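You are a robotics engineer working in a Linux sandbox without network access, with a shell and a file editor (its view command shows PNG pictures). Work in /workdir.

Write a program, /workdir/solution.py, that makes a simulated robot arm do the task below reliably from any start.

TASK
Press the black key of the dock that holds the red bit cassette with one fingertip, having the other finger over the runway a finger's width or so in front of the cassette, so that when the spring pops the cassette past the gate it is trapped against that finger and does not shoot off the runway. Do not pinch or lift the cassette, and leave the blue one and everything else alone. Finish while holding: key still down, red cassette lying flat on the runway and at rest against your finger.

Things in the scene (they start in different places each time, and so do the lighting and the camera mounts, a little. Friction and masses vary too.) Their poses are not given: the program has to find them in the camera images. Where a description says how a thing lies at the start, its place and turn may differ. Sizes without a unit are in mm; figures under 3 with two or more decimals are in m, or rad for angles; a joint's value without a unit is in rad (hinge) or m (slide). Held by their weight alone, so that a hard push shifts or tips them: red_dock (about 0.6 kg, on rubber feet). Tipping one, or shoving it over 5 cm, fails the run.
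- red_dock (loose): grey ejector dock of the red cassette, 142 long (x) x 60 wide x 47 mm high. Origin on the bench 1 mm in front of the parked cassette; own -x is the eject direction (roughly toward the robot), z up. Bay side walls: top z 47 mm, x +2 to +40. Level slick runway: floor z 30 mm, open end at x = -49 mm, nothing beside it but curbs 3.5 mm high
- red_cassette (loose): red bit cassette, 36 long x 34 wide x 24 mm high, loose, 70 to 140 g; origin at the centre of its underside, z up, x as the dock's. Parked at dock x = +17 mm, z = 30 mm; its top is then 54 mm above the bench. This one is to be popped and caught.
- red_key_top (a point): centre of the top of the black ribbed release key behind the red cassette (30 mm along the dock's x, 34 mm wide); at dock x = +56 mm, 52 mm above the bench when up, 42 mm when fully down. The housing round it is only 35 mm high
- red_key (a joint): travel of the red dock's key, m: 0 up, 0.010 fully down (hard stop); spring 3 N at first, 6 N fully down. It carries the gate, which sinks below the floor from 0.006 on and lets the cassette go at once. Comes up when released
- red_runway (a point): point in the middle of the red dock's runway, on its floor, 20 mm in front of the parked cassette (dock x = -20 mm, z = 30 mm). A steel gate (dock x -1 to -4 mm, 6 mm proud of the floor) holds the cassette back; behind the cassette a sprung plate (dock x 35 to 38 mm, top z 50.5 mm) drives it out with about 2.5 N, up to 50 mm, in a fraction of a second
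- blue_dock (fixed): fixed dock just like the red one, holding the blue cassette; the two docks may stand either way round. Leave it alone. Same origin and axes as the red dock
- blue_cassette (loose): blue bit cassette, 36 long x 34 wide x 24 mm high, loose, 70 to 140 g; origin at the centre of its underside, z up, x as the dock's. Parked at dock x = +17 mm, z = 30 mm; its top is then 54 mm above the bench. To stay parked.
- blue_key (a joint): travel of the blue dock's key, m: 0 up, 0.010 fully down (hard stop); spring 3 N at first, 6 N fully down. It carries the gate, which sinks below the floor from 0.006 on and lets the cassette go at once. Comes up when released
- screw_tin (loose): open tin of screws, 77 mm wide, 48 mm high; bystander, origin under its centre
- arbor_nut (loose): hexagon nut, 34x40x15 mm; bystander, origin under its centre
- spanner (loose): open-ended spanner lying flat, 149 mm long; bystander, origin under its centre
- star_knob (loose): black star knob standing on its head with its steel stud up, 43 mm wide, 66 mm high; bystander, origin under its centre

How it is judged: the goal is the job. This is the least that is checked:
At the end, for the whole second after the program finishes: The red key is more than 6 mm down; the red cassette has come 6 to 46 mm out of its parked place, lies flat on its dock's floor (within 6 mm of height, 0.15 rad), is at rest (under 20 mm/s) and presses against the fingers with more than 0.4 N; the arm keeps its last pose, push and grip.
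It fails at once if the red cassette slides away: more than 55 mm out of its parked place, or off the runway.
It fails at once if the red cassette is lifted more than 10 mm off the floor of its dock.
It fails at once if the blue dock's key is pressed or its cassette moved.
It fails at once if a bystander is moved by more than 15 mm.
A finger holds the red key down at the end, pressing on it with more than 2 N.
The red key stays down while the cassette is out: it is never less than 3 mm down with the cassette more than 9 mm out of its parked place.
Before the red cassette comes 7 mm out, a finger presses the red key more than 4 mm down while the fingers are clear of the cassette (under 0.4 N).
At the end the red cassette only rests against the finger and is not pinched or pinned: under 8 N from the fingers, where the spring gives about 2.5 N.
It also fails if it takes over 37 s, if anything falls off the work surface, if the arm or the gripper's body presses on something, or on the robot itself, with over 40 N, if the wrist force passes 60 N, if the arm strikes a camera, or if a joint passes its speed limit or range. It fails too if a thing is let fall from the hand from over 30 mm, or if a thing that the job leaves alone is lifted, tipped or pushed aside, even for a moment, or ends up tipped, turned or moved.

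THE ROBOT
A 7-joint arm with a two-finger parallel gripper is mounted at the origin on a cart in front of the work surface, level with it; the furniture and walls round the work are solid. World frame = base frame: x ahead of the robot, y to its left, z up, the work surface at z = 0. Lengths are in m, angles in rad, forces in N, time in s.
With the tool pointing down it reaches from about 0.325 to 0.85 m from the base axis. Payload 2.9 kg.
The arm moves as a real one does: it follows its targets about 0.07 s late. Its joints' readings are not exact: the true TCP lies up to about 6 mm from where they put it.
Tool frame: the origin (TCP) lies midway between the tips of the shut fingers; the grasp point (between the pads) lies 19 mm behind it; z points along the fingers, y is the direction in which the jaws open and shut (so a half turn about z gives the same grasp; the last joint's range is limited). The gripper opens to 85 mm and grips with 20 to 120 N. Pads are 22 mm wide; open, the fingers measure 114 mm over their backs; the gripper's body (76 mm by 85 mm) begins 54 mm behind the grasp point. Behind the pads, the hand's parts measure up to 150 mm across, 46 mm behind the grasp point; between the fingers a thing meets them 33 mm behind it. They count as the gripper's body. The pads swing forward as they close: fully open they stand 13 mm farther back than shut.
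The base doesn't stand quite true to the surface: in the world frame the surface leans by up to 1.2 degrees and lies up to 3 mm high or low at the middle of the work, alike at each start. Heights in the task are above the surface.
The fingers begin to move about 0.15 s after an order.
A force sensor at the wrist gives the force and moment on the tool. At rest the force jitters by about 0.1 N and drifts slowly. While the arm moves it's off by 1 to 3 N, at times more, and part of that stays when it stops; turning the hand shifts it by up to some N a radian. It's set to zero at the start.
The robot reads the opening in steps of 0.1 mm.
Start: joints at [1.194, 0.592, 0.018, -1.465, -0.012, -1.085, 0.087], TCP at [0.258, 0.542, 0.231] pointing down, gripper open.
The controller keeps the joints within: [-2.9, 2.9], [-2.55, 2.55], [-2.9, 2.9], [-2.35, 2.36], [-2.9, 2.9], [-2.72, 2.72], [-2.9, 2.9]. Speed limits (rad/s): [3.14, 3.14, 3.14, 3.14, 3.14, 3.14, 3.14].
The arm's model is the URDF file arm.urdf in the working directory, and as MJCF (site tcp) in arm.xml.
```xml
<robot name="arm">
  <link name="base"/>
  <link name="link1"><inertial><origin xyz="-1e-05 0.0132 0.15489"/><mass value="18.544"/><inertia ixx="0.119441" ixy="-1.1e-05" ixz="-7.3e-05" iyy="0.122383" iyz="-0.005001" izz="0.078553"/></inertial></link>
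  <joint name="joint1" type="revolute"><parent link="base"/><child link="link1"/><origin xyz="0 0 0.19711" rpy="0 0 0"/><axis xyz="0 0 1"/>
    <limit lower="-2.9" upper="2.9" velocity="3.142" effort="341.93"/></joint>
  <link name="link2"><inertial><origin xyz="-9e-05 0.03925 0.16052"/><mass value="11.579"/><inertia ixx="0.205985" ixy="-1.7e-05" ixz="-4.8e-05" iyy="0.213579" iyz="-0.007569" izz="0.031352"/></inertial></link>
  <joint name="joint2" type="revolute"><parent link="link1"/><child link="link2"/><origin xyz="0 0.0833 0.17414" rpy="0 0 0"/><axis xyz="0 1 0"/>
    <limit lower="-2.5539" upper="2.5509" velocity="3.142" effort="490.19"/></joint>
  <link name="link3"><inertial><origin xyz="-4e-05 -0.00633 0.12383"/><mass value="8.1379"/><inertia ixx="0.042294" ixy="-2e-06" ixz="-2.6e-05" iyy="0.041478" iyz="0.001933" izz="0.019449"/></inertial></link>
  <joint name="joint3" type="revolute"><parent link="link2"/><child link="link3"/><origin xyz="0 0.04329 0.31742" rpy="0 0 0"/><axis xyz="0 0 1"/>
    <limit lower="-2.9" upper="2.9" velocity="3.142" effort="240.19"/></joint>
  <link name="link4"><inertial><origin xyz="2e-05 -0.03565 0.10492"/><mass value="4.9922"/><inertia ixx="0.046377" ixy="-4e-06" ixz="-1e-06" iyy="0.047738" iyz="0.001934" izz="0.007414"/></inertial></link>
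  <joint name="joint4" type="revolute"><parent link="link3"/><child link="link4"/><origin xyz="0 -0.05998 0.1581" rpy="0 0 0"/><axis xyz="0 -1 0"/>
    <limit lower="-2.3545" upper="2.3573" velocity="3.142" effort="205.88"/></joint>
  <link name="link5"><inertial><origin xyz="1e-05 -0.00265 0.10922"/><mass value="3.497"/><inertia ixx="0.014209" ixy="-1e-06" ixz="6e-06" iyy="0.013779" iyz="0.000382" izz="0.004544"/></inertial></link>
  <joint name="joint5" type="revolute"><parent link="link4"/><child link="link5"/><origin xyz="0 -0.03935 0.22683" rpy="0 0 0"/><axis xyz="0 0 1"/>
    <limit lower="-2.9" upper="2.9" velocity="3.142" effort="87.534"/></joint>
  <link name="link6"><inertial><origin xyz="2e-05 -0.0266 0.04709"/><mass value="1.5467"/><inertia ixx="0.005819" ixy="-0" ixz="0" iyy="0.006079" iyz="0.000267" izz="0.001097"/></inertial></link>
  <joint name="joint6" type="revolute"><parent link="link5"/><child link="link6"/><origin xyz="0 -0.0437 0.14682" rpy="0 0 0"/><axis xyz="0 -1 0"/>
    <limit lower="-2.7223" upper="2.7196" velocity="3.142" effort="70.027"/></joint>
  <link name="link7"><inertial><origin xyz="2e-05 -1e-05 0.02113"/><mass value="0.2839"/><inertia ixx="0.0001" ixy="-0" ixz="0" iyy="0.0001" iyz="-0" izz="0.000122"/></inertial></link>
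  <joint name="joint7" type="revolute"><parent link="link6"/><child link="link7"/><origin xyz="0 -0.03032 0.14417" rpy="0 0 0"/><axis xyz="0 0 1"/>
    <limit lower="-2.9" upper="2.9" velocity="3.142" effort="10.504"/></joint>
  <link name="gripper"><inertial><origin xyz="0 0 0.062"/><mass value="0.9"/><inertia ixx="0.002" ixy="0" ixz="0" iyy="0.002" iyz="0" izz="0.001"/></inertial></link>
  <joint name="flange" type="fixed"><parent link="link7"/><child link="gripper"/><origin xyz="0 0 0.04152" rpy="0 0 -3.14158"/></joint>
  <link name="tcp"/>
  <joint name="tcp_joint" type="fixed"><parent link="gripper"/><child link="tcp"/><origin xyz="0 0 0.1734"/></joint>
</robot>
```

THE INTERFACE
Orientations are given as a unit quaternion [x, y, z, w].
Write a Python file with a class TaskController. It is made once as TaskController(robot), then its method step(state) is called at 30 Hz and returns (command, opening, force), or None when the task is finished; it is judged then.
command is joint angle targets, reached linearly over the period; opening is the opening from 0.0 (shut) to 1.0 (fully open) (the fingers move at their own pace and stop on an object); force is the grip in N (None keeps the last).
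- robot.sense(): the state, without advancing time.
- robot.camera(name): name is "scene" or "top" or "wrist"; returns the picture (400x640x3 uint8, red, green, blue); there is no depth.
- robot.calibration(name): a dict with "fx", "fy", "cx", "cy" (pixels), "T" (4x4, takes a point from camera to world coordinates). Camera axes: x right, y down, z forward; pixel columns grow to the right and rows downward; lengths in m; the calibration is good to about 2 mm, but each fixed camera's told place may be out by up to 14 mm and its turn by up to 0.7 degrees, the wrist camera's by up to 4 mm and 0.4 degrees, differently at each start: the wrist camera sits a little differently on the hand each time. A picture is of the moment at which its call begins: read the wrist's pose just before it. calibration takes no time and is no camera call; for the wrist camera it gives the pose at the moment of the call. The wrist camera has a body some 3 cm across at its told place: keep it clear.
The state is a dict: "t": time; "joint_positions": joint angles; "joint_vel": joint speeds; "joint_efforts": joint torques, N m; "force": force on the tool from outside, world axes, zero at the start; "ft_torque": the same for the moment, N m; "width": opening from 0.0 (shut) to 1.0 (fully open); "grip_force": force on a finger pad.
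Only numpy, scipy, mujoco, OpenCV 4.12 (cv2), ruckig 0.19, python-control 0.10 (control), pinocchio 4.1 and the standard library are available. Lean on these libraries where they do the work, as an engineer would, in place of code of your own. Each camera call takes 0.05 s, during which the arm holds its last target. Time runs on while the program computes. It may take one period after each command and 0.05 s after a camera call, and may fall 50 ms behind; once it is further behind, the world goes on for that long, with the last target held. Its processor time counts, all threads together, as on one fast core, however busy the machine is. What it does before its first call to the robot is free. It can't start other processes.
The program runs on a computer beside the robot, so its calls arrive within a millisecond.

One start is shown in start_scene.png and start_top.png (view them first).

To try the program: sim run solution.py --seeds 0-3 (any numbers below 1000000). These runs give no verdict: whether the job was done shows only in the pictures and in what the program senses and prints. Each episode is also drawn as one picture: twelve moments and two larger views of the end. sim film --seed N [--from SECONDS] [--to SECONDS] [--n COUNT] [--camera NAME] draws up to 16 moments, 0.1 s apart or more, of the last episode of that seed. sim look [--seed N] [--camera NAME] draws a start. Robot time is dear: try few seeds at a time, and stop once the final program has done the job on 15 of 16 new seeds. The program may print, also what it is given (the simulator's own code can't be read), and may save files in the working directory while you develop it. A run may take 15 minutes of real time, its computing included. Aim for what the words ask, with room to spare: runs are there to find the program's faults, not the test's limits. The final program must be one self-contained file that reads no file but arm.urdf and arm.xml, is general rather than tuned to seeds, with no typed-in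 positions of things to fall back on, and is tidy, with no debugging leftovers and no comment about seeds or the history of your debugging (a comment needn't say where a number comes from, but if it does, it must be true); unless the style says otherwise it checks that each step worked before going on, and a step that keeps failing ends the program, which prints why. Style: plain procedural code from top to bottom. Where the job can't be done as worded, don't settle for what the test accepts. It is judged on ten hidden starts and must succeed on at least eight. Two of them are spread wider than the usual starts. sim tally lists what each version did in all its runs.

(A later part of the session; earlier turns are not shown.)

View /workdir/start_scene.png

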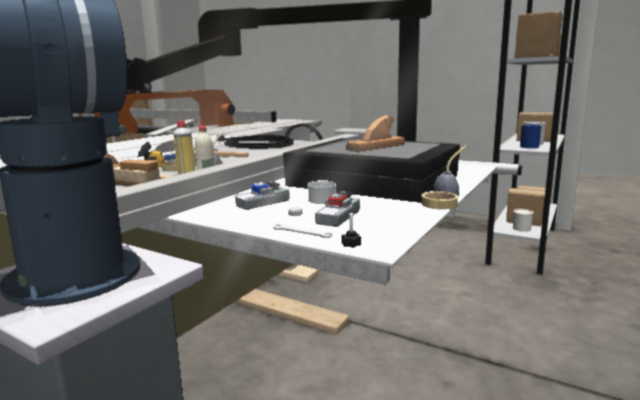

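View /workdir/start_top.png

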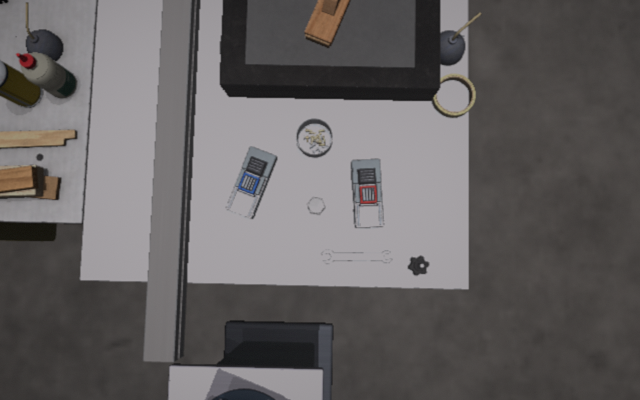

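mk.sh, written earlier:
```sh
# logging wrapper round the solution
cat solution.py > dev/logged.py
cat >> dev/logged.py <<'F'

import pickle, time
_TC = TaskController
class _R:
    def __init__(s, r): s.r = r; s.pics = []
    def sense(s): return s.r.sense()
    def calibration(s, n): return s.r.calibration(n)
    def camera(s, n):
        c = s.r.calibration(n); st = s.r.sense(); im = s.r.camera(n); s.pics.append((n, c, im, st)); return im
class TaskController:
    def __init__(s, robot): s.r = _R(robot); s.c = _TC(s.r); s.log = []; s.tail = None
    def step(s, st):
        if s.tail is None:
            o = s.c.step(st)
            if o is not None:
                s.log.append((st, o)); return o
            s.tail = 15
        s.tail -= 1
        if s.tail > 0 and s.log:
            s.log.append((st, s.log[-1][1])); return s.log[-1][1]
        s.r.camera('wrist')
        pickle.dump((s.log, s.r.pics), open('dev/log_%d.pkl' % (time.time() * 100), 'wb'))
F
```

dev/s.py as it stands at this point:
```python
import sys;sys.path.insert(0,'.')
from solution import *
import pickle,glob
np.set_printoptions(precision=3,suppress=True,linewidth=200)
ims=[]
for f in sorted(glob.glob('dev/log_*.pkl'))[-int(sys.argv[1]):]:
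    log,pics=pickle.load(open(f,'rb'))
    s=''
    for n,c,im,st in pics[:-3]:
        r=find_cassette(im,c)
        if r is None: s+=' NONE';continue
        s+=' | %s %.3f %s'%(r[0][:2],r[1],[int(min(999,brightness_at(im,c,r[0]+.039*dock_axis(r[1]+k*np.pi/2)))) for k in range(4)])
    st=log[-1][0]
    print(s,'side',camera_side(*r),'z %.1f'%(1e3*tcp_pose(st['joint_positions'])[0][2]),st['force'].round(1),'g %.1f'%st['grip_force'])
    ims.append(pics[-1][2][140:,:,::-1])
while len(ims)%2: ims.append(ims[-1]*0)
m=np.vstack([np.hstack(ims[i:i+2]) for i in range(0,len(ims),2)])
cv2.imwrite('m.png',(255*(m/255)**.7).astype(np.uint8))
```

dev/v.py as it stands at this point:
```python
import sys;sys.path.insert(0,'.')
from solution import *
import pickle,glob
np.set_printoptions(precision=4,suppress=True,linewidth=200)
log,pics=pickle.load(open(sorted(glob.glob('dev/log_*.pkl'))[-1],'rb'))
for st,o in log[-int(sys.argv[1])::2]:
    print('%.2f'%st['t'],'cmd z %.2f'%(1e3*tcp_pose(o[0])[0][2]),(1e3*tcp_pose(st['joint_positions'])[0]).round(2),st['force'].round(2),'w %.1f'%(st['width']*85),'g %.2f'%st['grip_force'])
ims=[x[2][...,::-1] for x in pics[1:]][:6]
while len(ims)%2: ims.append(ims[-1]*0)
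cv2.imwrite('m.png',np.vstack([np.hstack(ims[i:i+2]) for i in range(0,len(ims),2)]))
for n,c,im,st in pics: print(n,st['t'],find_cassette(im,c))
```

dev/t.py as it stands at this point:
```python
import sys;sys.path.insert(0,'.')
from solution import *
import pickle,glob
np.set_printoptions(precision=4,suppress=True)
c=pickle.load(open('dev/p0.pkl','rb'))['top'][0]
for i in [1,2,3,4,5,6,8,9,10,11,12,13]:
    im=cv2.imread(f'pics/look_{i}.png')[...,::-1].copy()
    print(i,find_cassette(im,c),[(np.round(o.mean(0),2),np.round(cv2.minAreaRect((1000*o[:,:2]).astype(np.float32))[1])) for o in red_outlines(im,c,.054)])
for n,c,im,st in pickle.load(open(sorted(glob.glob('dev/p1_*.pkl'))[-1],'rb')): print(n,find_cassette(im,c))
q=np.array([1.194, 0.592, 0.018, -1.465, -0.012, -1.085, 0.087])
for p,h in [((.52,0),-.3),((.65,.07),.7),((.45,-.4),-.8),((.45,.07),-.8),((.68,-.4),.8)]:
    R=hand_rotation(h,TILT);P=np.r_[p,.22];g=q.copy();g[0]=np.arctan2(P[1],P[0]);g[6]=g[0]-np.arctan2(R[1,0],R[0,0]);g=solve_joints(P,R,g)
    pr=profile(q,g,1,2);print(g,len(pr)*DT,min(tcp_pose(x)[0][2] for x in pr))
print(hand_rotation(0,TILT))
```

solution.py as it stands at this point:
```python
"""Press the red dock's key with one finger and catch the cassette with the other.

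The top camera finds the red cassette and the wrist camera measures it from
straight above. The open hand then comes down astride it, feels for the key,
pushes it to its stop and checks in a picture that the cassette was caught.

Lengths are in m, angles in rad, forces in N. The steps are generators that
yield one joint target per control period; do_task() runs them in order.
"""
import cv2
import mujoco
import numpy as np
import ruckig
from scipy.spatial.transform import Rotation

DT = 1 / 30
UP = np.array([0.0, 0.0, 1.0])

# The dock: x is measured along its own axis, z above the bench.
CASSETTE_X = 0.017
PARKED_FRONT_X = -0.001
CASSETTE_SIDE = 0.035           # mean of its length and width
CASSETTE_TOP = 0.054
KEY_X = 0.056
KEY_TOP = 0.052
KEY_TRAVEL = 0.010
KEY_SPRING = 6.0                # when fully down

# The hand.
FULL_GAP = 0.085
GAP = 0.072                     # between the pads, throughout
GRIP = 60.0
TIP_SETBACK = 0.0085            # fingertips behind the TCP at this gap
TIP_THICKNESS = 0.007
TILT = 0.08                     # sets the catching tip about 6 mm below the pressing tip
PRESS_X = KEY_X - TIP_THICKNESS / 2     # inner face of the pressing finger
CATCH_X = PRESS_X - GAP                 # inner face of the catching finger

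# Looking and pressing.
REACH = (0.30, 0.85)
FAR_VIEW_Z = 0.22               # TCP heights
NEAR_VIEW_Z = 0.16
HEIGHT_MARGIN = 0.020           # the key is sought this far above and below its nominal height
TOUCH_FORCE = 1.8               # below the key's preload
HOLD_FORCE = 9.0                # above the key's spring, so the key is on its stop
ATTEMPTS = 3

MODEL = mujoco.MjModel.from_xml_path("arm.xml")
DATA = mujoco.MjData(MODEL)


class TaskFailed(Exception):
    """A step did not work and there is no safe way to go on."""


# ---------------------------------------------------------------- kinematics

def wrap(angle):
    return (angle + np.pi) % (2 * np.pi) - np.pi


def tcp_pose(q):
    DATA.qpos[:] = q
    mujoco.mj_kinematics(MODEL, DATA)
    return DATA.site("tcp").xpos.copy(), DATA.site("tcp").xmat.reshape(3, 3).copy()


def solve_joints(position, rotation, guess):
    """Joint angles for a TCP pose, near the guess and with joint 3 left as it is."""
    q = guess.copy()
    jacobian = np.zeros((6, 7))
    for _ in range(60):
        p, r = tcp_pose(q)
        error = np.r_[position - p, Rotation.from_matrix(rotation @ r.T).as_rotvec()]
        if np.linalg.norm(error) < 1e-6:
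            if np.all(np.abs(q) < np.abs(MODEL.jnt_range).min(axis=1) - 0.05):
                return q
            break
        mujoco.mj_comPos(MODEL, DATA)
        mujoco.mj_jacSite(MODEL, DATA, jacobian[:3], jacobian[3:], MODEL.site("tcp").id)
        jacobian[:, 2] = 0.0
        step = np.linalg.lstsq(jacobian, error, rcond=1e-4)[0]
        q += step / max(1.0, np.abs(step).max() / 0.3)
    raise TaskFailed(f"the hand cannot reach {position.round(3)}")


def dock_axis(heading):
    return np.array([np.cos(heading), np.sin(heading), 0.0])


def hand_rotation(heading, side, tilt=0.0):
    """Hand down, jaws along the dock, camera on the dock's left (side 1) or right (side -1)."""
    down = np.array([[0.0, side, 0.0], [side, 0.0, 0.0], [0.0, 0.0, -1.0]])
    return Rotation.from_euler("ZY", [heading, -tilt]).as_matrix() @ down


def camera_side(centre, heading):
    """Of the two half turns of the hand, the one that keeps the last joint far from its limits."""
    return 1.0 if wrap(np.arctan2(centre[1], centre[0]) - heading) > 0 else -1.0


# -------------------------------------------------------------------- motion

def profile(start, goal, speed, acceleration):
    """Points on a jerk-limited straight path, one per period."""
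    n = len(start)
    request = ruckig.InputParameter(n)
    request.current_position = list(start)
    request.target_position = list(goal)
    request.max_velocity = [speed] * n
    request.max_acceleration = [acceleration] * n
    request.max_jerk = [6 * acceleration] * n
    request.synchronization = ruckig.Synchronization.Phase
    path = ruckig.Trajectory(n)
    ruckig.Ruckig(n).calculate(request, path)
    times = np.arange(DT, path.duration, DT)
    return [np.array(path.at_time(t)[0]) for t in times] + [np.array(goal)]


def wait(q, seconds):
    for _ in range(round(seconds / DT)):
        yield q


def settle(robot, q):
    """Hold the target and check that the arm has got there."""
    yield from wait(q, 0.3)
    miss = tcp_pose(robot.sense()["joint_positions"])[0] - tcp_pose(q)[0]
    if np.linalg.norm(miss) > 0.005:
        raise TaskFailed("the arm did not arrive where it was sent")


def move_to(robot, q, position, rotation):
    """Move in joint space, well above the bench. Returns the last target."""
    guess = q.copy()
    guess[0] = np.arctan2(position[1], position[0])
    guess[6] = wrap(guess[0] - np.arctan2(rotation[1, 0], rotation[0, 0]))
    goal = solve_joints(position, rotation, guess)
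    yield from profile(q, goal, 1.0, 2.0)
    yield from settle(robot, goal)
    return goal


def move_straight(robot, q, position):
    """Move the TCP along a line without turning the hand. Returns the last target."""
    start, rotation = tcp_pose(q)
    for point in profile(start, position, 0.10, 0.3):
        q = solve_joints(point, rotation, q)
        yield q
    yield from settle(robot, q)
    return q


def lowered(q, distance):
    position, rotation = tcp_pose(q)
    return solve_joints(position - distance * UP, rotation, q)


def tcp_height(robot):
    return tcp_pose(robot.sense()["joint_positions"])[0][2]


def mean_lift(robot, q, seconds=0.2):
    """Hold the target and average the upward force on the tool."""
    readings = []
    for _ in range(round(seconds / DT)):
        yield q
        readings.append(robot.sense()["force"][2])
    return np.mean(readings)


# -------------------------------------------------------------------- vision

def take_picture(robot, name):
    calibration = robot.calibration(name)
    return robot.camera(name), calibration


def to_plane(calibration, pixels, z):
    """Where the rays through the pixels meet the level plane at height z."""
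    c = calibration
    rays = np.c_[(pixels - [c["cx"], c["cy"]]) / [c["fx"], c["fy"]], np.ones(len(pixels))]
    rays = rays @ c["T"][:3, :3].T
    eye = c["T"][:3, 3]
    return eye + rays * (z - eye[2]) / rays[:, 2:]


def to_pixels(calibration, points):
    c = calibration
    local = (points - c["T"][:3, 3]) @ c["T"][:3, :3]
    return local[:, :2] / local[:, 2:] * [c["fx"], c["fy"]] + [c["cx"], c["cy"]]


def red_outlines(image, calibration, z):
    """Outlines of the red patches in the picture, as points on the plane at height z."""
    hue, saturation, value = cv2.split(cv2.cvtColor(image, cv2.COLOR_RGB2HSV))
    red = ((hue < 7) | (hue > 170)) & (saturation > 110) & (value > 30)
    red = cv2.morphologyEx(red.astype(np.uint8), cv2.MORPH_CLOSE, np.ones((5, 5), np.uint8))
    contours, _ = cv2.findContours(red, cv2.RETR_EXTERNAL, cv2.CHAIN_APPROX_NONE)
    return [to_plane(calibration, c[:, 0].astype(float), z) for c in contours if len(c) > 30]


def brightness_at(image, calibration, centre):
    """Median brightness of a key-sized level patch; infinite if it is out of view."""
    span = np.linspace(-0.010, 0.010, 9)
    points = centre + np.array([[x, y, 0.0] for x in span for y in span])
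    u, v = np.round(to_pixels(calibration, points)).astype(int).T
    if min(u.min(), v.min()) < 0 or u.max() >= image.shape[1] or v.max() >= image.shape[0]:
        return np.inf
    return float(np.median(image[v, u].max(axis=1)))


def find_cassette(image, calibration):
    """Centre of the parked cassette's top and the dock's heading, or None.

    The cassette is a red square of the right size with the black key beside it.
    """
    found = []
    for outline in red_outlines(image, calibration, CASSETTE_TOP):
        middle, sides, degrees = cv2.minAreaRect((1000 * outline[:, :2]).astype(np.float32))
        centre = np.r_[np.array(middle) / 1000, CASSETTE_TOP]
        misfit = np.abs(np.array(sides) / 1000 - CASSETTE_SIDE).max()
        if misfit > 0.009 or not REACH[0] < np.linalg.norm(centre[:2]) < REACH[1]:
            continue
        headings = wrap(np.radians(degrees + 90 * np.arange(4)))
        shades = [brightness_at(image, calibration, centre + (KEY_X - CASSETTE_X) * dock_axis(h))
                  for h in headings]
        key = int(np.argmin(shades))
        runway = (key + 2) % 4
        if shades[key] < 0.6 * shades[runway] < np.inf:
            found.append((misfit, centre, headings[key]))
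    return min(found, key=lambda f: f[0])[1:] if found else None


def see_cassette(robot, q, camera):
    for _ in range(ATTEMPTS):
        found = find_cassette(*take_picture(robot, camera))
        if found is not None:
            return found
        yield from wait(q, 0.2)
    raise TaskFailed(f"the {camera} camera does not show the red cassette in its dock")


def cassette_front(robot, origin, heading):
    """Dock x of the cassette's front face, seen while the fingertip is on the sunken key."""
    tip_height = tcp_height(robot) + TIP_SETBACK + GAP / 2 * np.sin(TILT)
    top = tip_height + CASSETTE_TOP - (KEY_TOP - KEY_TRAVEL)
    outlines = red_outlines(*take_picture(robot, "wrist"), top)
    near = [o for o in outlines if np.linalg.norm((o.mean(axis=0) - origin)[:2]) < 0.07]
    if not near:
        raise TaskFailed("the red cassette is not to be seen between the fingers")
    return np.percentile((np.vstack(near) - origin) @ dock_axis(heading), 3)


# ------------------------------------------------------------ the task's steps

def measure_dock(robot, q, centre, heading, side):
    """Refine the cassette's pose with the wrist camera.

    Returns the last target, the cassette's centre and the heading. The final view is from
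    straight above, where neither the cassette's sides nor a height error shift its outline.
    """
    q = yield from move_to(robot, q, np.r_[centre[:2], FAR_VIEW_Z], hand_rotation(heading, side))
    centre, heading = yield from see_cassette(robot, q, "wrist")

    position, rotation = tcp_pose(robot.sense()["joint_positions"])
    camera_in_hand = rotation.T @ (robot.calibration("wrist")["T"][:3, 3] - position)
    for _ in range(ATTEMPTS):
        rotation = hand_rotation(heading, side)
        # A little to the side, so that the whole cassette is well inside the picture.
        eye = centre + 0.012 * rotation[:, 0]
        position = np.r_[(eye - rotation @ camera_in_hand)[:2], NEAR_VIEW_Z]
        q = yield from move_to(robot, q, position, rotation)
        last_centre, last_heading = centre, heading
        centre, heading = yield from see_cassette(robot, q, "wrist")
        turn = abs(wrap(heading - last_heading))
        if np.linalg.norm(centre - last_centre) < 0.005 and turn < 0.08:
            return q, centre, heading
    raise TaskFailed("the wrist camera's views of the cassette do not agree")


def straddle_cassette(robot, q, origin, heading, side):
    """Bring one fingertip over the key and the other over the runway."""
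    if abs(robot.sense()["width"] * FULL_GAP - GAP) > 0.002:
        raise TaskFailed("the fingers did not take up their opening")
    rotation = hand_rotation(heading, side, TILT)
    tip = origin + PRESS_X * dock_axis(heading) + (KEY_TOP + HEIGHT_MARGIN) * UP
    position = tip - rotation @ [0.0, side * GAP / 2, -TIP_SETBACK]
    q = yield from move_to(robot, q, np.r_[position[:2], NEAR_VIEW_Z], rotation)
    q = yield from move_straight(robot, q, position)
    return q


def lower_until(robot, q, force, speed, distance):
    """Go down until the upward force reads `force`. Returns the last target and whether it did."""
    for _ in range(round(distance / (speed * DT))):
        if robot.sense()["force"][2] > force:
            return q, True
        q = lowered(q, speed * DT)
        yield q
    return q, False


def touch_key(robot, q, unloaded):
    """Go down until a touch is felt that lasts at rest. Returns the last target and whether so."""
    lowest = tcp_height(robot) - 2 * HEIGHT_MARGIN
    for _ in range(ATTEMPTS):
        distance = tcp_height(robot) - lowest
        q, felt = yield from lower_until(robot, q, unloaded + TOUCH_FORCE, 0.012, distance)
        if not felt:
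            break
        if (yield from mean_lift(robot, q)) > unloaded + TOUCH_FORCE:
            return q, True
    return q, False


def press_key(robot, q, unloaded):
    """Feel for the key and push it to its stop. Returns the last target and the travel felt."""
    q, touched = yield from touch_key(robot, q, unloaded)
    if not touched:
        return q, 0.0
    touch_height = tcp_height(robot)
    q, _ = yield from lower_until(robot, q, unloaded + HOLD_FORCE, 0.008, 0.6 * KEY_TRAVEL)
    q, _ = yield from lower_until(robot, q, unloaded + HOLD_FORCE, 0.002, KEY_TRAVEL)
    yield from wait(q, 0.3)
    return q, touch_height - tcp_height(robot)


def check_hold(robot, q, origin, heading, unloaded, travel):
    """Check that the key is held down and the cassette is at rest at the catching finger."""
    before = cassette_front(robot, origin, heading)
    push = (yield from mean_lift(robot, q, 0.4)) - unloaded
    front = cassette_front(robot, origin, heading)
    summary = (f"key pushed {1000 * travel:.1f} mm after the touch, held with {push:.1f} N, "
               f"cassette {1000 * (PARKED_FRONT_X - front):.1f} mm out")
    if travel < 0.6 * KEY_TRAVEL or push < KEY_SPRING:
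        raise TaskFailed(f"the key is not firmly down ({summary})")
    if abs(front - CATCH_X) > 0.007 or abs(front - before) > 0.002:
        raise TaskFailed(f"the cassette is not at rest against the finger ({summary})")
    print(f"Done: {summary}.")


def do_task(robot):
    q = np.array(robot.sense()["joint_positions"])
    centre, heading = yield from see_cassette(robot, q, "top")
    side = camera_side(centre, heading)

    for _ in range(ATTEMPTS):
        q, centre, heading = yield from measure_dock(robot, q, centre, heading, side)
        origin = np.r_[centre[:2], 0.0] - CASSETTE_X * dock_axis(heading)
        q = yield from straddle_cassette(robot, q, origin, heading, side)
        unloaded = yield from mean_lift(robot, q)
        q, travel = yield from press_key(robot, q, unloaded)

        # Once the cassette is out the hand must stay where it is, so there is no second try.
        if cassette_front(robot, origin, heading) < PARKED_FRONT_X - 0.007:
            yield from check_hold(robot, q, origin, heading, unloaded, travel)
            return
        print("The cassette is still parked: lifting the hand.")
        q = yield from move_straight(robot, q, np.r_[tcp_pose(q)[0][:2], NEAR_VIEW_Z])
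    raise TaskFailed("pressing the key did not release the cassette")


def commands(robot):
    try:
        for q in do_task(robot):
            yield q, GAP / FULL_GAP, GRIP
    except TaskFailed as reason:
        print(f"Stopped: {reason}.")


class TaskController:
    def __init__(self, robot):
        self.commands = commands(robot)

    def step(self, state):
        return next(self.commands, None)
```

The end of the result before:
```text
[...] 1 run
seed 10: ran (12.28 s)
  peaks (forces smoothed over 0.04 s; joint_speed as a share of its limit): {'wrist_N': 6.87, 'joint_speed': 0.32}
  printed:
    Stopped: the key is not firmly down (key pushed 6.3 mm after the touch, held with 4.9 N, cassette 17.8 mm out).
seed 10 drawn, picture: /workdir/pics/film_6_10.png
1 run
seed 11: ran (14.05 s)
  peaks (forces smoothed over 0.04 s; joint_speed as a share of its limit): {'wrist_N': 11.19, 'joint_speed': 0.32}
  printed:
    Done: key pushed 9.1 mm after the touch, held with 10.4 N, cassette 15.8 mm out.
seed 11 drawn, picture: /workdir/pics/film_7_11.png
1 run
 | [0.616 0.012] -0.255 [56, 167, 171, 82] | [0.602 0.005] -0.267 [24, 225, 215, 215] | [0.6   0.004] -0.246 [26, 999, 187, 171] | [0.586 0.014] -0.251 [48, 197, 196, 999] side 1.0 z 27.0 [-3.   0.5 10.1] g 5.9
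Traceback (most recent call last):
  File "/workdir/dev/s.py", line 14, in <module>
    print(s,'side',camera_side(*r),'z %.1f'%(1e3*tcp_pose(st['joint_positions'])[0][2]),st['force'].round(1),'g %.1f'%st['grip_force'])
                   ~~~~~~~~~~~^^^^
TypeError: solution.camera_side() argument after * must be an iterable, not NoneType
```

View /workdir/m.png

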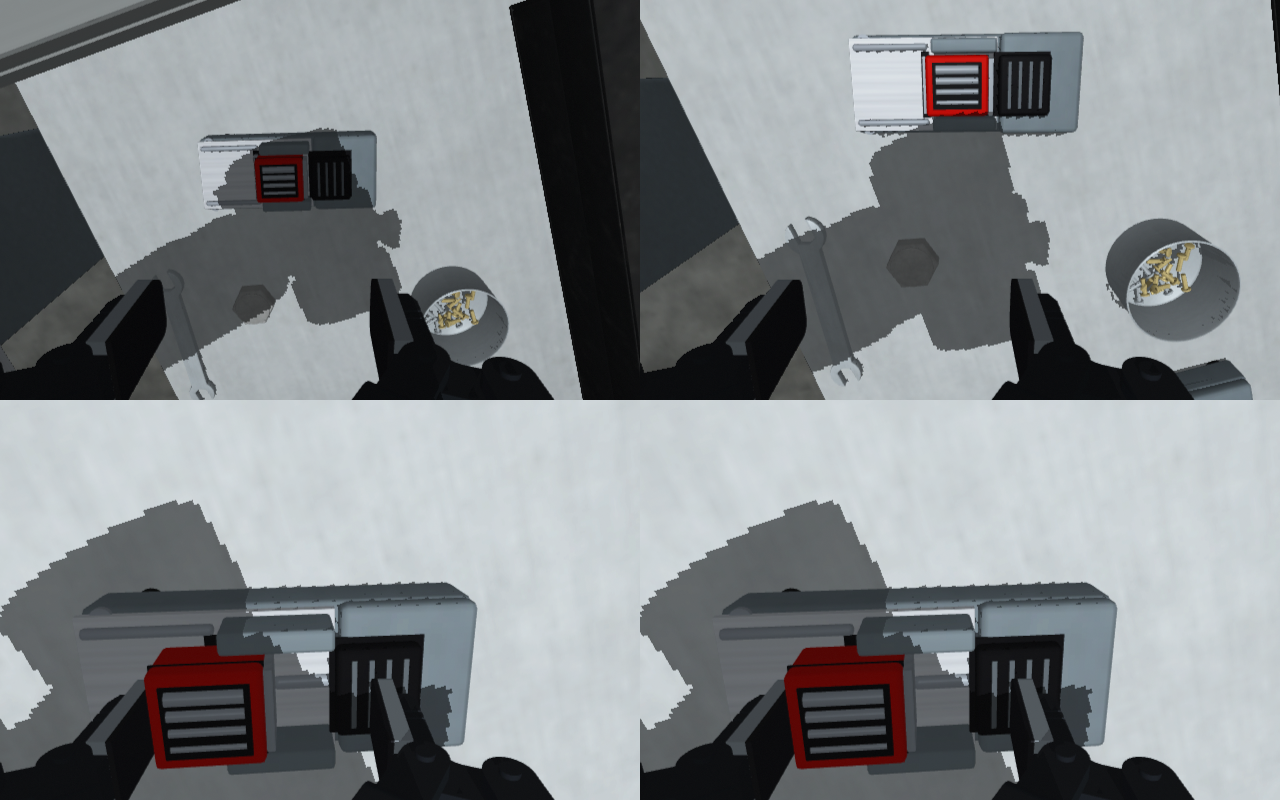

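```bash
cd /workdir; sed -i 's/pics\[:-3\]/pics[:-4]/' dev/s.py; python3 dev/s.py 4; python3 - <<'E'
import sys;sys.path.insert(0,'.')
from solution import *
import pickle,glob
log,pics=pickle.load(open(sorted(glob.glob('dev/log_*.pkl'))[-2],'rb'))
for st,o in log[-68:-28]:
    print('%.2f'%st['t'],'cmd z %.2f'%(1e3*tcp_pose(o[0])[0][2]),(1e3*tcp_pose(st['joint_positions'])[0]).round(2),st['force'].round(2),'w %.1f'%(st['width']*85),'g %.2f'%st['grip_force'])
E
```

View /workdir/m.png

```text
 | [0.616 0.012] -0.255 [56, 167, 171, 82] | [0.602 0.005] -0.267 [24, 225, 215, 215] | [0.6   0.004] -0.246 [26, 999, 187, 171] side 1.0 z 27.0 [-3.   0.5 10.1] g 5.9
 | [ 0.55  -0.399] 0.044 [67, 161, 176, 157] | [ 0.545 -0.386] 0.071 [18, 98, 233, 97] | [ 0.545 -0.385] 0.071 [62, 93, 235, 999] side -1.0 z 32.4 [-2.5  4.3  9.7] g 6.1
 | [0.607 0.058] -0.225 [64, 158, 180, 164] | [0.603 0.054] -0.206 [45, 115, 233, 207] | [0.601 0.052] -0.205 [25, 999, 217, 189] side 1.0 z 29.3 [-3.8  1.8  4.9] g 3.5
 | [ 0.442 -0.121] -0.279 [47, 153, 157, 99] | [ 0.457 -0.122] -0.278 [22, 197, 197, 122] | [ 0.456 -0.124] -0.281 [24, 999, 203, 125] side 1.0 z 29.0 [-2.6  2.9 10.4] g 6.1
8.52 cmd z 36.65 [601.05  51.97  37.82] [-0.06  0.09 -0.03] w 71.9 g 0.00
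8.55 cmd z 36.25 [601.25  51.89  37.51] [-0.08  0.04 -0.01] w 71.9 g 0.00
8.58 cmd z 35.85 [601.36  51.75  37.17] [-0.16 -0.17  0.29] w 71.9 g 0.00
8.62 cmd z 35.45 [601.35  51.67  36.77] [-0.32 -0.25  0.56] w 71.9 g 0.00
8.65 cmd z 35.45 [601.4   51.68  36.38] [-0.76 -0.53  2.96] w 71.9 g 1.33
8.68 cmd z 35.45 [601.45  51.69  36.12] [-1.29 -0.88  3.1 ] w 71.9 g 1.48
8.72 cmd z 35.45 [601.42  51.66  35.86] [-1.17 -0.6   3.16] w 71.9 g 1.50
8.75 cmd z 35.45 [601.43  51.65  35.62] [-0.97 -0.69  2.98] w 71.9 g 1.53
8.78 cmd z 35.45 [601.42  51.66  35.53] [-0.77 -0.79  2.99] w 71.9 g 1.54
8.82 cmd z 35.45 [601.41  51.67  35.56] [-0.92 -0.83  2.45] w 71.9 g 1.21
8.85 cmd z 35.18 [601.43  51.7   35.63] [-1.21 -0.79  2.51] w 71.9 g 1.20
8.88 cmd z 34.92 [601.44  51.68  35.63] [-1.27 -0.79  2.97] w 71.9 g 1.36
8.92 cmd z 34.65 [601.44  51.68  35.59] [-1.23 -0.73  3.16] w 71.9 g 1.55
8.95 cmd z 34.38 [601.44  51.7   35.6 ] [-1.11 -0.72  2.97] w 71.9 g 1.45
8.98 cmd z 34.12 [601.43  51.68  35.6 ] [-1.06 -0.79  2.8 ] w 71.9 g 1.29
9.02 cmd z 33.85 [601.44  51.65  35.56] [-1.69 -0.46  3.56] w 71.9 g 1.55
9.05 cmd z 33.58 [601.58  51.56  35.32] [-2.78  0.87  3.74] w 71.9 g 1.60
9.08 cmd z 33.32 [601.48  51.47  34.73] [-1.61  1.26  3.62] w 71.9 g 1.68
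9.12 cmd z 33.05 [601.39  51.5   34.1 ] [-0.48  0.92  3.44] w 71.9 g 1.77
9.15 cmd z 32.78 [601.38  51.49  33.66] [-0.17  1.4   3.67] w 71.9 g 1.83
9.18 cmd z 32.52 [601.41  51.48  33.35] [-0.24  1.41  3.69] w 71.9 g 1.88
9.22 cmd z 32.25 [601.39  51.5   33.04] [0.14 1.34 3.67] w 71.9 g 1.93
9.25 cmd z 31.98 [601.37  51.5   32.71] [0.38 1.08 3.85] w 71.9 g 1.97
9.28 cmd z 31.72 [601.35  51.48  32.43] [0.31 1.44 3.6 ] w 71.9 g 2.01
9.32 cmd z 31.45 [601.34  51.47  32.18] [0.29 1.21 3.54] w 71.9 g 2.05
9.35 cmd z 31.18 [601.38  51.49  31.97] [0.28 1.4  3.59] w 71.9 g 2.08
9.38 cmd z 30.92 [601.38  51.42  31.75] [-0.07  1.6   3.83] w 71.9 g 2.11
9.42 cmd z 30.65 [601.37  51.42  31.5 ] [-0.21  1.88  4.12] w 71.9 g 2.15
9.45 cmd z 30.38 [601.39  51.41  31.26] [-0.26  1.91  3.97] w 71.9 g 2.18
9.48 cmd z 30.12 [601.4   51.39  31.03] [-0.33  1.89  3.94] w 71.9 g 2.22
9.52 cmd z 29.85 [601.41  51.38  30.77] [-0.45  2.1   4.2 ] w 71.9 g 2.26
9.55 cmd z 29.58 [601.41  51.42  30.51] [-0.61  2.03  4.18] w 71.9 g 2.30
9.58 cmd z 29.52 [601.44  51.41  30.25] [-0.31  1.98  3.86] w 71.9 g 2.18
9.62 cmd z 29.52 [601.12  51.39  29.94] [-0.1   7.58  9.92] w 72.1 g 14.76
9.65 cmd z 29.52 [600.76  51.25  29.56] [-2.32  2.2   4.65] w 72.1 g 3.74
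9.68 cmd z 29.52 [600.94  51.36  29.42] [-2.26  1.95  5.14] w 72.1 g 3.45
9.72 cmd z 29.52 [600.85  51.28  29.33] [-1.29  2.43  4.89] w 72.1 g 3.36
9.75 cmd z 29.52 [600.9   51.31  29.36] [-1.75  1.57  4.56] w 72.1 g 3.42
9.78 cmd z 29.52 [600.85  51.33  29.34] [-1.53  1.64  4.58] w 72.1 g 3.36
9.82 cmd z 29.52 [600.88  51.3   29.36] [-1.85  2.06  4.63] w 72.1 g 3.45
```

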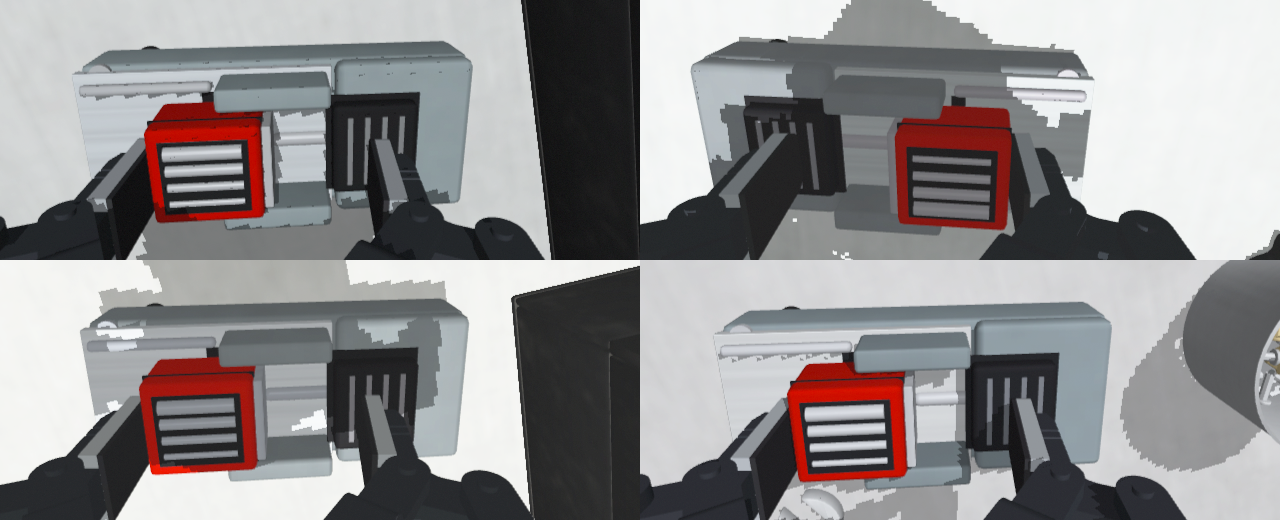

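```bash
cd /workdir; python3 - <<'E'
s=open('solution.py').read()
a=s.index('def lower_until'); b=s.index('def check_hold')
s=s[:a]+'''def lower_until(robot, q, force, speed, distance):
    """Go down until the upward force exceeds `force`. Returns the last target and whether it did.

    The force only counts if it lasts at rest: the cassette's impact gives a brief spike.
    """
    for _ in range(round(distance / (speed * DT))):
        if robot.sense()["force"][2] > force:
            yield from wait(q, 0.1)
            if (yield from mean_lift(robot, q)) > force:
                return q, True
        q = lowered(q, speed * DT)
        yield q
    return q, False


def press_key(robot, q, unloaded):
    """Feel for the key and push it to its stop. Returns the last target and the travel felt."""
    q, touched = yield from lower_until(robot, q, unloaded + TOUCH_FORCE, 0.012, 2 * HEIGHT_MARGIN)
    if not touched:
        return q, 0.0
    touch_height = tcp_height(robot)
    q, stopped = yield from lower_until(robot, q, unloaded + HOLD_FORCE, 0.008, 0.6 * KEY_TRAVEL)
    if not stopped:
        q, _ = yield from lower_until(robot, q, unloaded + HOLD_FORCE, 0.002, 0.8 * KEY_TRAVEL)
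    return q, touch_height - tcp_height(robot)


'''+s[b:]
a=s.index('def brightness_at'); b=s.index('def see_cassette')
s=s[:a]+'''def shade(image, calibration, centre, heading, x, y, z, half_width):
    """Lower-quartile brightness of a level patch of the dock; NaN if it is out of view."""
    along, across = np.meshgrid(np.linspace(-0.010, 0.010, 11), np.linspace(-1, 1, 7) * half_width)
    points = (np.r_[centre[:2], z] + (x - CASSETTE_X + along.reshape(-1, 1)) * dock_axis(heading)
              + (y + across.reshape(-1, 1)) * dock_axis(heading + np.pi / 2))
    u, v = np.round(to_pixels(calibration, points)).astype(int).T
    if min(u.min(), v.min()) < 0 or u.max() >= image.shape[1] or v.max() >= image.shape[0]:
        return np.nan
    return 1.0 + np.percentile(image[v, u].max(axis=1), 25)


def key_contrast(image, calibration, centre, heading):
    """How many times brighter than the key its housing and the runway are, given this heading."""
    view = (image, calibration, centre, heading)
    key = shade(*view, KEY_X, 0.0, KEY_TOP, 0.010)
    runway = shade(*view, RUNWAY_X, 0.0, RUNWAY_TOP, 0.010)
    housing = np.mean([shade(*view, KEY_X, y, HOUSING_TOP, 0.002) for y in (-HOUSING_Y, HOUSING_Y)])
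    return np.nan_to_num(np.sqrt(housing * runway) / key)


def find_cassette(image, calibration):
    """Centre of the parked cassette's top and the dock's heading, or None.

    The cassette is a red square of the right size with the black key on one of its sides.
    """
    found = []
    for outline in red_outlines(image, calibration, CASSETTE_TOP):
        middle, sides, degrees = cv2.minAreaRect((1000 * outline[:, :2]).astype(np.float32))
        centre = np.r_[np.array(middle) / 1000, CASSETTE_TOP]
        misfit = np.abs(np.array(sides) / 1000 - CASSETTE_SIDE).max()
        if misfit > 0.009 or not REACH[0] < np.linalg.norm(centre[:2]) < REACH[1]:
            continue
        headings = wrap(np.radians(degrees + 90 * np.arange(4)))
        contrasts = [key_contrast(image, calibration, centre, h) for h in headings]
        if max(contrasts) > 1.4:
            found.append((misfit, centre, headings[np.argmax(contrasts)]))
    return min(found, key=lambda f: f[0])[1:] if found else None


'''+s[b:]
s=s.replace("KEY_SPRING = 6.0                # when fully down\n","""KEY_SPRING = 6.0                # when fully down
HOUSING_Y = 0.024               # middle of the housing on either side of the key
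HOUSING_TOP = 0.035
RUNWAY_X = -0.020
RUNWAY_TOP = 0.030
""")
open('solution.py','w').write(s)
E
for s in $(seq 12 41); do sim look --seed $s --camera top >/dev/null; done
cat > dev/t.py <<'E'
import sys;sys.path.insert(0,'.')
from solution import *
import pickle,glob,time
np.set_printoptions(precision=2,suppress=True)
def rep(n,im,c):
    t=time.time();r=find_cassette(im,c);t=time.time()-t
    print(n,None if r is None else (r[0][:2],round(float(r[1]),2),np.array([key_contrast(im,c,r[0],r[1]+k*np.pi/2) for k in range(4)])),round(t,3))
c=pickle.load(open('dev/p0.pkl','rb'))['top'][0]
ims=[]
for i in range(1,44):
    if i==7: continue
    im=cv2.imread(f'pics/look_{i}.png')[...,::-1].copy(); rep(i,im,c)
    if i>13: ims.append(cv2.putText(im[70:300,160:480,::-1].copy(),str(i-2),(30,20),0,.6,(0,255,0),2))
cv2.imwrite('m.png',np.vstack([np.hstack(ims[i:i+5]) for i in range(0,30,5)]))
for f in sorted(glob.glob('dev/log_*.pkl')):
    for n,c,im,st in pickle.load(open(f,'rb'))[1][1:3]: rep(n,im,c)
for n,c,im,st in pickle.load(open(sorted(glob.glob('dev/p1_*.pkl'))[-1],'rb'))[1:4]: rep(n,im,c)
E
python3 dev/t.py
```

View /workdir/m.png

```text
1 (array([ 0.52, -0.  ]), -0.31, array([3.27, 0.66, 0.39, 1.63])) 0.009
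2 (array([ 0.5 , -0.22]), 0.29, array([2.97, 1.42, 0.42, 0.69])) 0.005
3 (array([0.62, 0.02]), -0.23, array([2.42, 0.6 , 0.43, 1.75])) 0.006
4 (array([ 0.57, -0.38]), 0.05, array([2.44, 1.  , 0.42, 0.91])) 0.005
5 (array([ 0.5 , -0.04]), -0.22, array([2.93, 0.78, 0.49, 1.26])) 0.009
6 (array([ 0.49, -0.24]), -0.11, array([2.24, 1.42, 0.52, 0.75])) 0.008
8 (array([0.5 , 0.07]), -0.09, array([2.09, 0.77, 0.57, 1.33])) 0.007
9 (array([ 0.59, -0.21]), -0.14, array([2.79, 1.08, 0.44, 0.8 ])) 0.007
10 (array([0.51, 0.01]), 0.19, array([2.35, 0.72, 0.52, 1.5 ])) 0.008
11 (array([ 0.48, -0.34]), 0.15, array([2.35, 1.61, 0.46, 0.86])) 0.006
12 (array([0.62, 0.09]), -0.2, array([2.37, 0.87, 0.46, 1.17])) 0.009
13 (array([ 0.45, -0.11]), -0.29, array([3.07, 0.74, 0.42, 1.26])) 0.006
14 (array([ 0.48, -0.36]), -0.24, array([2.74, 1.46, 0.49, 0.71])) 0.006
15 (array([ 0.52, -0.21]), -0.13, array([2.14, 0.92, 0.51, 0.93])) 0.006
16 (array([ 0.47, -0.37]), 0.24, array([2.64, 1.71, 0.43, 0.61])) 0.008
17 (array([ 0.49, -0.08]), -0.26, array([1.84, 0.82, 0.63, 1.07])) 0.008
18 (array([ 0.6 , -0.31]), -0.11, array([2.64, 1.42, 0.45, 0.75])) 0.01
19 (array([ 0.62, -0.02]), 0.0, array([2.32, 0.74, 0.49, 1.26])) 0.009
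20 (array([ 0.59, -0.34]), -0.21, array([3.01, 0.96, 0.42, 0.98])) 0.006
21 (array([ 0.61, -0.29]), -0.26, array([3.12, 1.1 , 0.39, 0.75])) 0.006
22 (array([ 0.48, -0.25]), -0.01, array([2.77, 1.63, 0.38, 0.64])) 0.006
23 (array([ 0.59, -0.03]), -0.27, array([2.07, 0.84, 0.55, 1.04])) 0.007
24 (array([ 0.54, -0.22]), 0.07, array([2.71, 0.94, 0.51, 0.95])) 0.005
25 (array([0.63, 0.02]), -0.28, array([2.86, 0.69, 0.33, 1.46])) 0.007
26 (array([ 0.56, -0.37]), -0.02, array([2.74, 1.44, 0.49, 0.76])) 0.006
27 (array([ 0.53, -0.12]), -0.09, array([1.72, 0.78, 0.83, 1.23])) 0.005
28 (array([0.47, 0.03]), 0.14, array([2.07, 0.71, 0.53, 1.41])) 0.007
29 (array([ 0.55, -0.24]), -0.09, array([2.72, 1.31, 0.45, 0.73])) 0.007
30 (array([ 0.59, -0.01]), -0.25, array([2.62, 0.78, 0.47, 1.42])) 0.006
31 (array([ 0.53, -0.05]), -0.14, array([2.97, 0.88, 0.43, 1.1 ])) 0.007
32 (array([ 0.58, -0.05]), 0.01, array([2.32, 1.25, 0.49, 0.7 ])) 0.006
33 (array([ 0.52, -0.38]), -0.02, array([2.16, 1.55, 0.44, 1.21])) 0.007
34 (array([ 0.54, -0.3 ]), -0.11, array([2.82, 1.39, 0.47, 0.77])) 0.006
35 (array([ 0.58, -0.26]), -0.14, array([3.05, 1.1 , 0.41, 0.84])) 0.006
36 (array([0.57, 0.04]), 0.12, array([2.11, 0.82, 0.56, 1.22])) 0.005
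37 (array([ 0.51, -0.25]), 0.27, array([2.16, 1.01, 0.53, 0.9 ])) 0.006
38 (array([ 0.47, -0.03]), -0.0, array([2.39, 0.82, 0.52, 1.34])) 0.006
39 (array([ 0.58, -0.3 ]), 0.11, array([3.34, 1.25, 0.41, 0.84])) 0.006
40 (array([ 0.5 , -0.01]), 0.01, array([2.36, 0.7 , 0.5 , 1.54])) 0.006
41 (array([ 0.54, -0.25]), -0.12, array([2.69, 0.92, 0.49, 1.  ])) 0.007
42 (array([ 0.51, -0.23]), -0.29, array([2.14, 0.84, 0.52, 0.99])) 0.005
43 (array([ 0.53, -0.  ]), 0.19, array([2.36, 0.87, 0.48, 1.09])) 0.006
wrist (array([ 0.51, -0.01]), -0.29, array([6.62, 0.62, 0.36, 1.41])) 0.005
wrist (array([ 0.5 , -0.01]), -0.29, array([6.58, 0.  , 0.3 , 1.45])) 0.006
wrist (array([0.6 , 0.01]), -0.27, array([6.2 , 0.76, 0.29, 0.71])) 0.009
wrist (array([0.6, 0. ]), -0.25, array([5.81, 0.  , 0.32, 1.49])) 0.005
wrist (array([ 0.54, -0.39]), 0.07, array([4.96, 0.85, 0.17, 1.2 ])) 0.007
wrist (array([ 0.55, -0.38]), 0.07, array([3.04, 1.53, 0.44, 0.  ])) 0.009
wrist (array([0.6 , 0.05]), -0.21, array([3.41, 1.35, 0.33, 0.74])) 0.011
wrist (array([0.6 , 0.05]), -0.21, array([6.76, 0.  , 0.16, 1.06])) 0.004
wrist (array([ 0.46, -0.12]), -0.28, array([5.66, 1.04, 0.3 , 1.27])) 0.006
wrist (array([ 0.46, -0.12]), -0.28, array([6.25, 0.  , 0.31, 1.27])) 0.005
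wrist (array([ 0.51, -0.01]), -0.28, array([7.43, 0.68, 0.34, 1.46])) 0.006
wrist (array([ 0.51, -0.  ]), -0.28, array([7.52, 1.08, 0.3 , 1.02])) 0.006
wrist (array([ 0.51, -0.  ]), -0.27, array([7.19, 1.  , 0.27, 1.01])) 0.006
```

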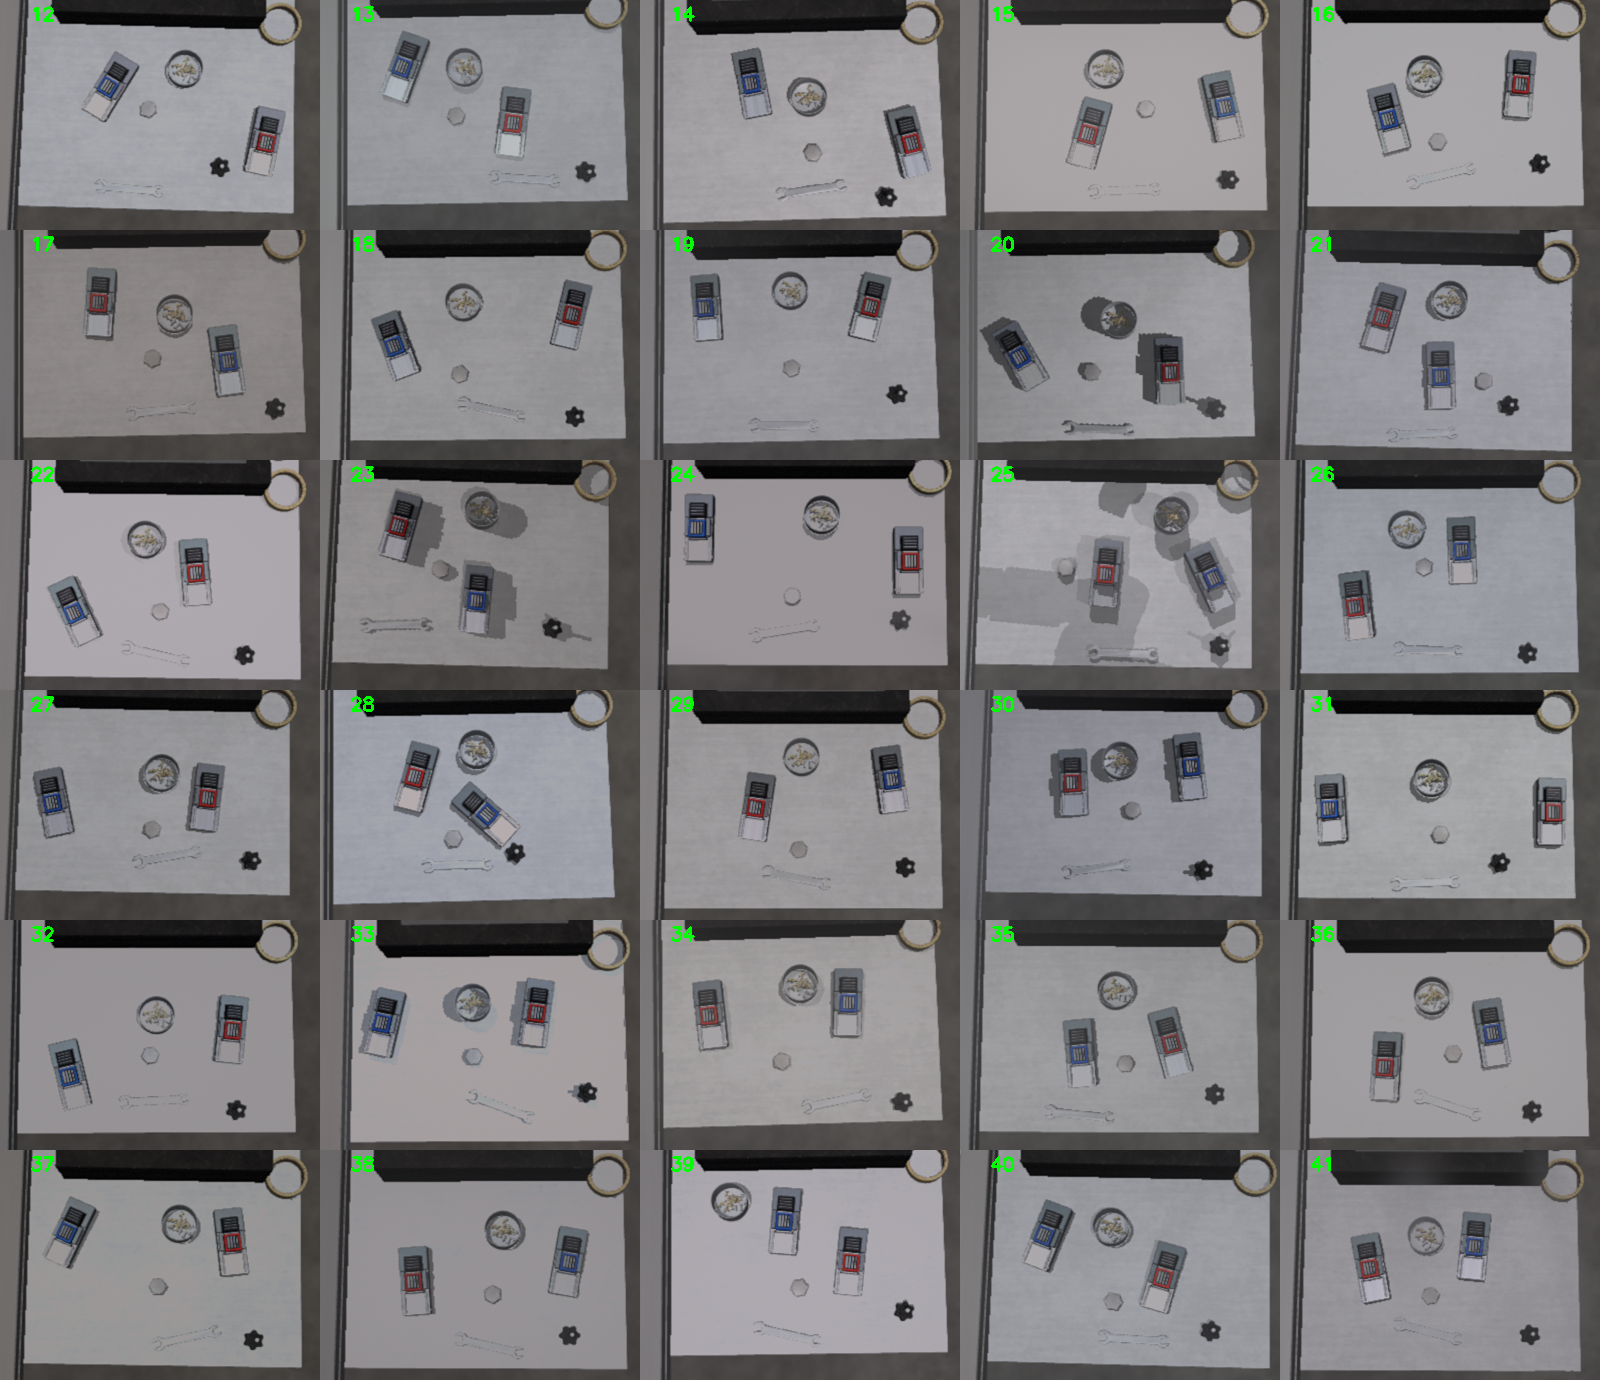

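```bash
cd /workdir; sed -i 's/max(contrasts) > 1.4/max(contrasts) > 1.2/' solution.py; python3 - <<'E'
import pickle,cv2,numpy as np
src=open('solution.py').read()
c=pickle.load(open('dev/p0.pkl','rb'))['top'][0]
ims=[cv2.imread(f'pics/look_{i}.png')[...,::-1].copy() for i in range(1,44) if i!=7]
ref=None
for th in (110,50,65,80,95,125,140):
    g={};exec(src.replace('saturation > 110','saturation > %d'%th),g)
    r=[g['find_cassette'](im,c) for im in ims]
    ref=ref or r
    print(th,'none',sum(x is None for x in r),'dp %.4f dh %.3f'%(max(np.linalg.norm(x[0]-y[0]) for x,y in zip(r,ref) if x),max(abs(x[1]-y[1]) for x,y in zip(r,ref) if x)))
E
```

```text
110 none 0 dp 0.0000 dh 0.000
50 none 0 dp 0.0014 dh 0.089
65 none 0 dp 0.0014 dh 0.089
80 none 0 dp 0.0014 dh 0.110
95 none 0 dp 0.0010 dh 0.110
125 none 0 dp 0.0010 dh 0.074
140 none 2 dp 0.0015 dh 0.109
```

```bash
cd /workdir; sed -i 's/saturation > 110/saturation > 90/' solution.py; sh dev/mk.sh; python3 - <<'E'
s=open('dev/s.py').read()
s=s.replace("[int(min(999,brightness_at(im,c,r[0]+.039*dock_axis(r[1]+k*np.pi/2)))) for k in range(4)]","np.array([key_contrast(im,c,r[0],r[1]+k*np.pi/2) for k in range(4)]).round(1)")
open('dev/s.py','w').write(s)
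E
for s in 10 15 23 25; do sim run dev/logged.py --seeds $s; done; python3 dev/s.py 4
```

View /workdir/m.png

```text
seed 10: ran (14.35 s)
  peaks (forces smoothed over 0.04 s; joint_speed as a share of its limit): {'wrist_N': 10.97, 'joint_speed': 0.32}
  printed:
    Done: key pushed 9.4 mm after the touch, held with 10.0 N, cassette 18.9 mm out.
seed 10 drawn, picture: /workdir/pics/film_8_10.png
1 run
seed 15: ran (14.28 s)
  peaks (forces smoothed over 0.04 s; joint_speed as a share of its limit): {'wrist_N': 11.63, 'joint_speed': 0.32}
  printed:
    Done: key pushed 9.3 mm after the touch, held with 10.4 N, cassette 22.0 mm out.
seed 15 drawn, picture: /workdir/pics/film_9_15.png
1 run
seed 23: ran (14.18 s)
  peaks (forces smoothed over 0.04 s; joint_speed as a share of its limit): {'wrist_N': 10.56, 'joint_speed': 0.32}
  printed:
    Done: key pushed 9.1 mm after the touch, held with 9.8 N, cassette 18.6 mm out.
seed 23 drawn, picture: /workdir/pics/film_10_23.png
1 run
seed 25: ran (14.18 s)
  peaks (forces smoothed over 0.04 s; joint_speed as a share of its limit): {'wrist_N': 11.86, 'joint_speed': 0.32}
  printed:
    Done: key pushed 9.3 mm after the touch, held with 10.3 N, cassette 17.0 mm out.
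seed 25 drawn, picture: /workdir/pics/film_11_25.png
1 run
 | [0.606 0.058] -0.207 [2.4 0.9 0.5 1.1] | [0.603 0.054] -0.211 [3.8 1.2 0.3 0.7] | [0.601 0.052] -0.210 [6.8 0.  0.2 1.1] side 1.0 z 26.2 [-3.5  3.3 10.1] g 5.8
 | [ 0.476 -0.082] -0.273 [1.8 0.8 0.6 1.1] | [ 0.47  -0.088] -0.272 [2.3 1.3 0.5 0.7] | [ 0.469 -0.088] -0.274 [1.9 0.  0.7 0. ] side 1.0 z 28.5 [-3.7  3.7 10.7] g 6.0
 | [ 0.609 -0.014] -0.249 [3.  0.7 0.3 1.4] | [ 0.605 -0.006] -0.248 [5.2 0.7 0.3 1.1] | [ 0.604 -0.006] -0.226 [6.9 0.  0.3 0. ] side 1.0 z 27.2 [-4.   0.5  9.9] g 5.8
 | [ 0.498 -0.145] -0.072 [1.7 0.8 0.8 1.2] | [ 0.509 -0.143] -0.071 [4.5 0.7 0.3 1.3] | [ 0.51 -0.14] -0.071 [5.3 0.7 0.5 0. ] side -1.0 z 29.1 [-5.9  0.4 10.8] g 6.1
```

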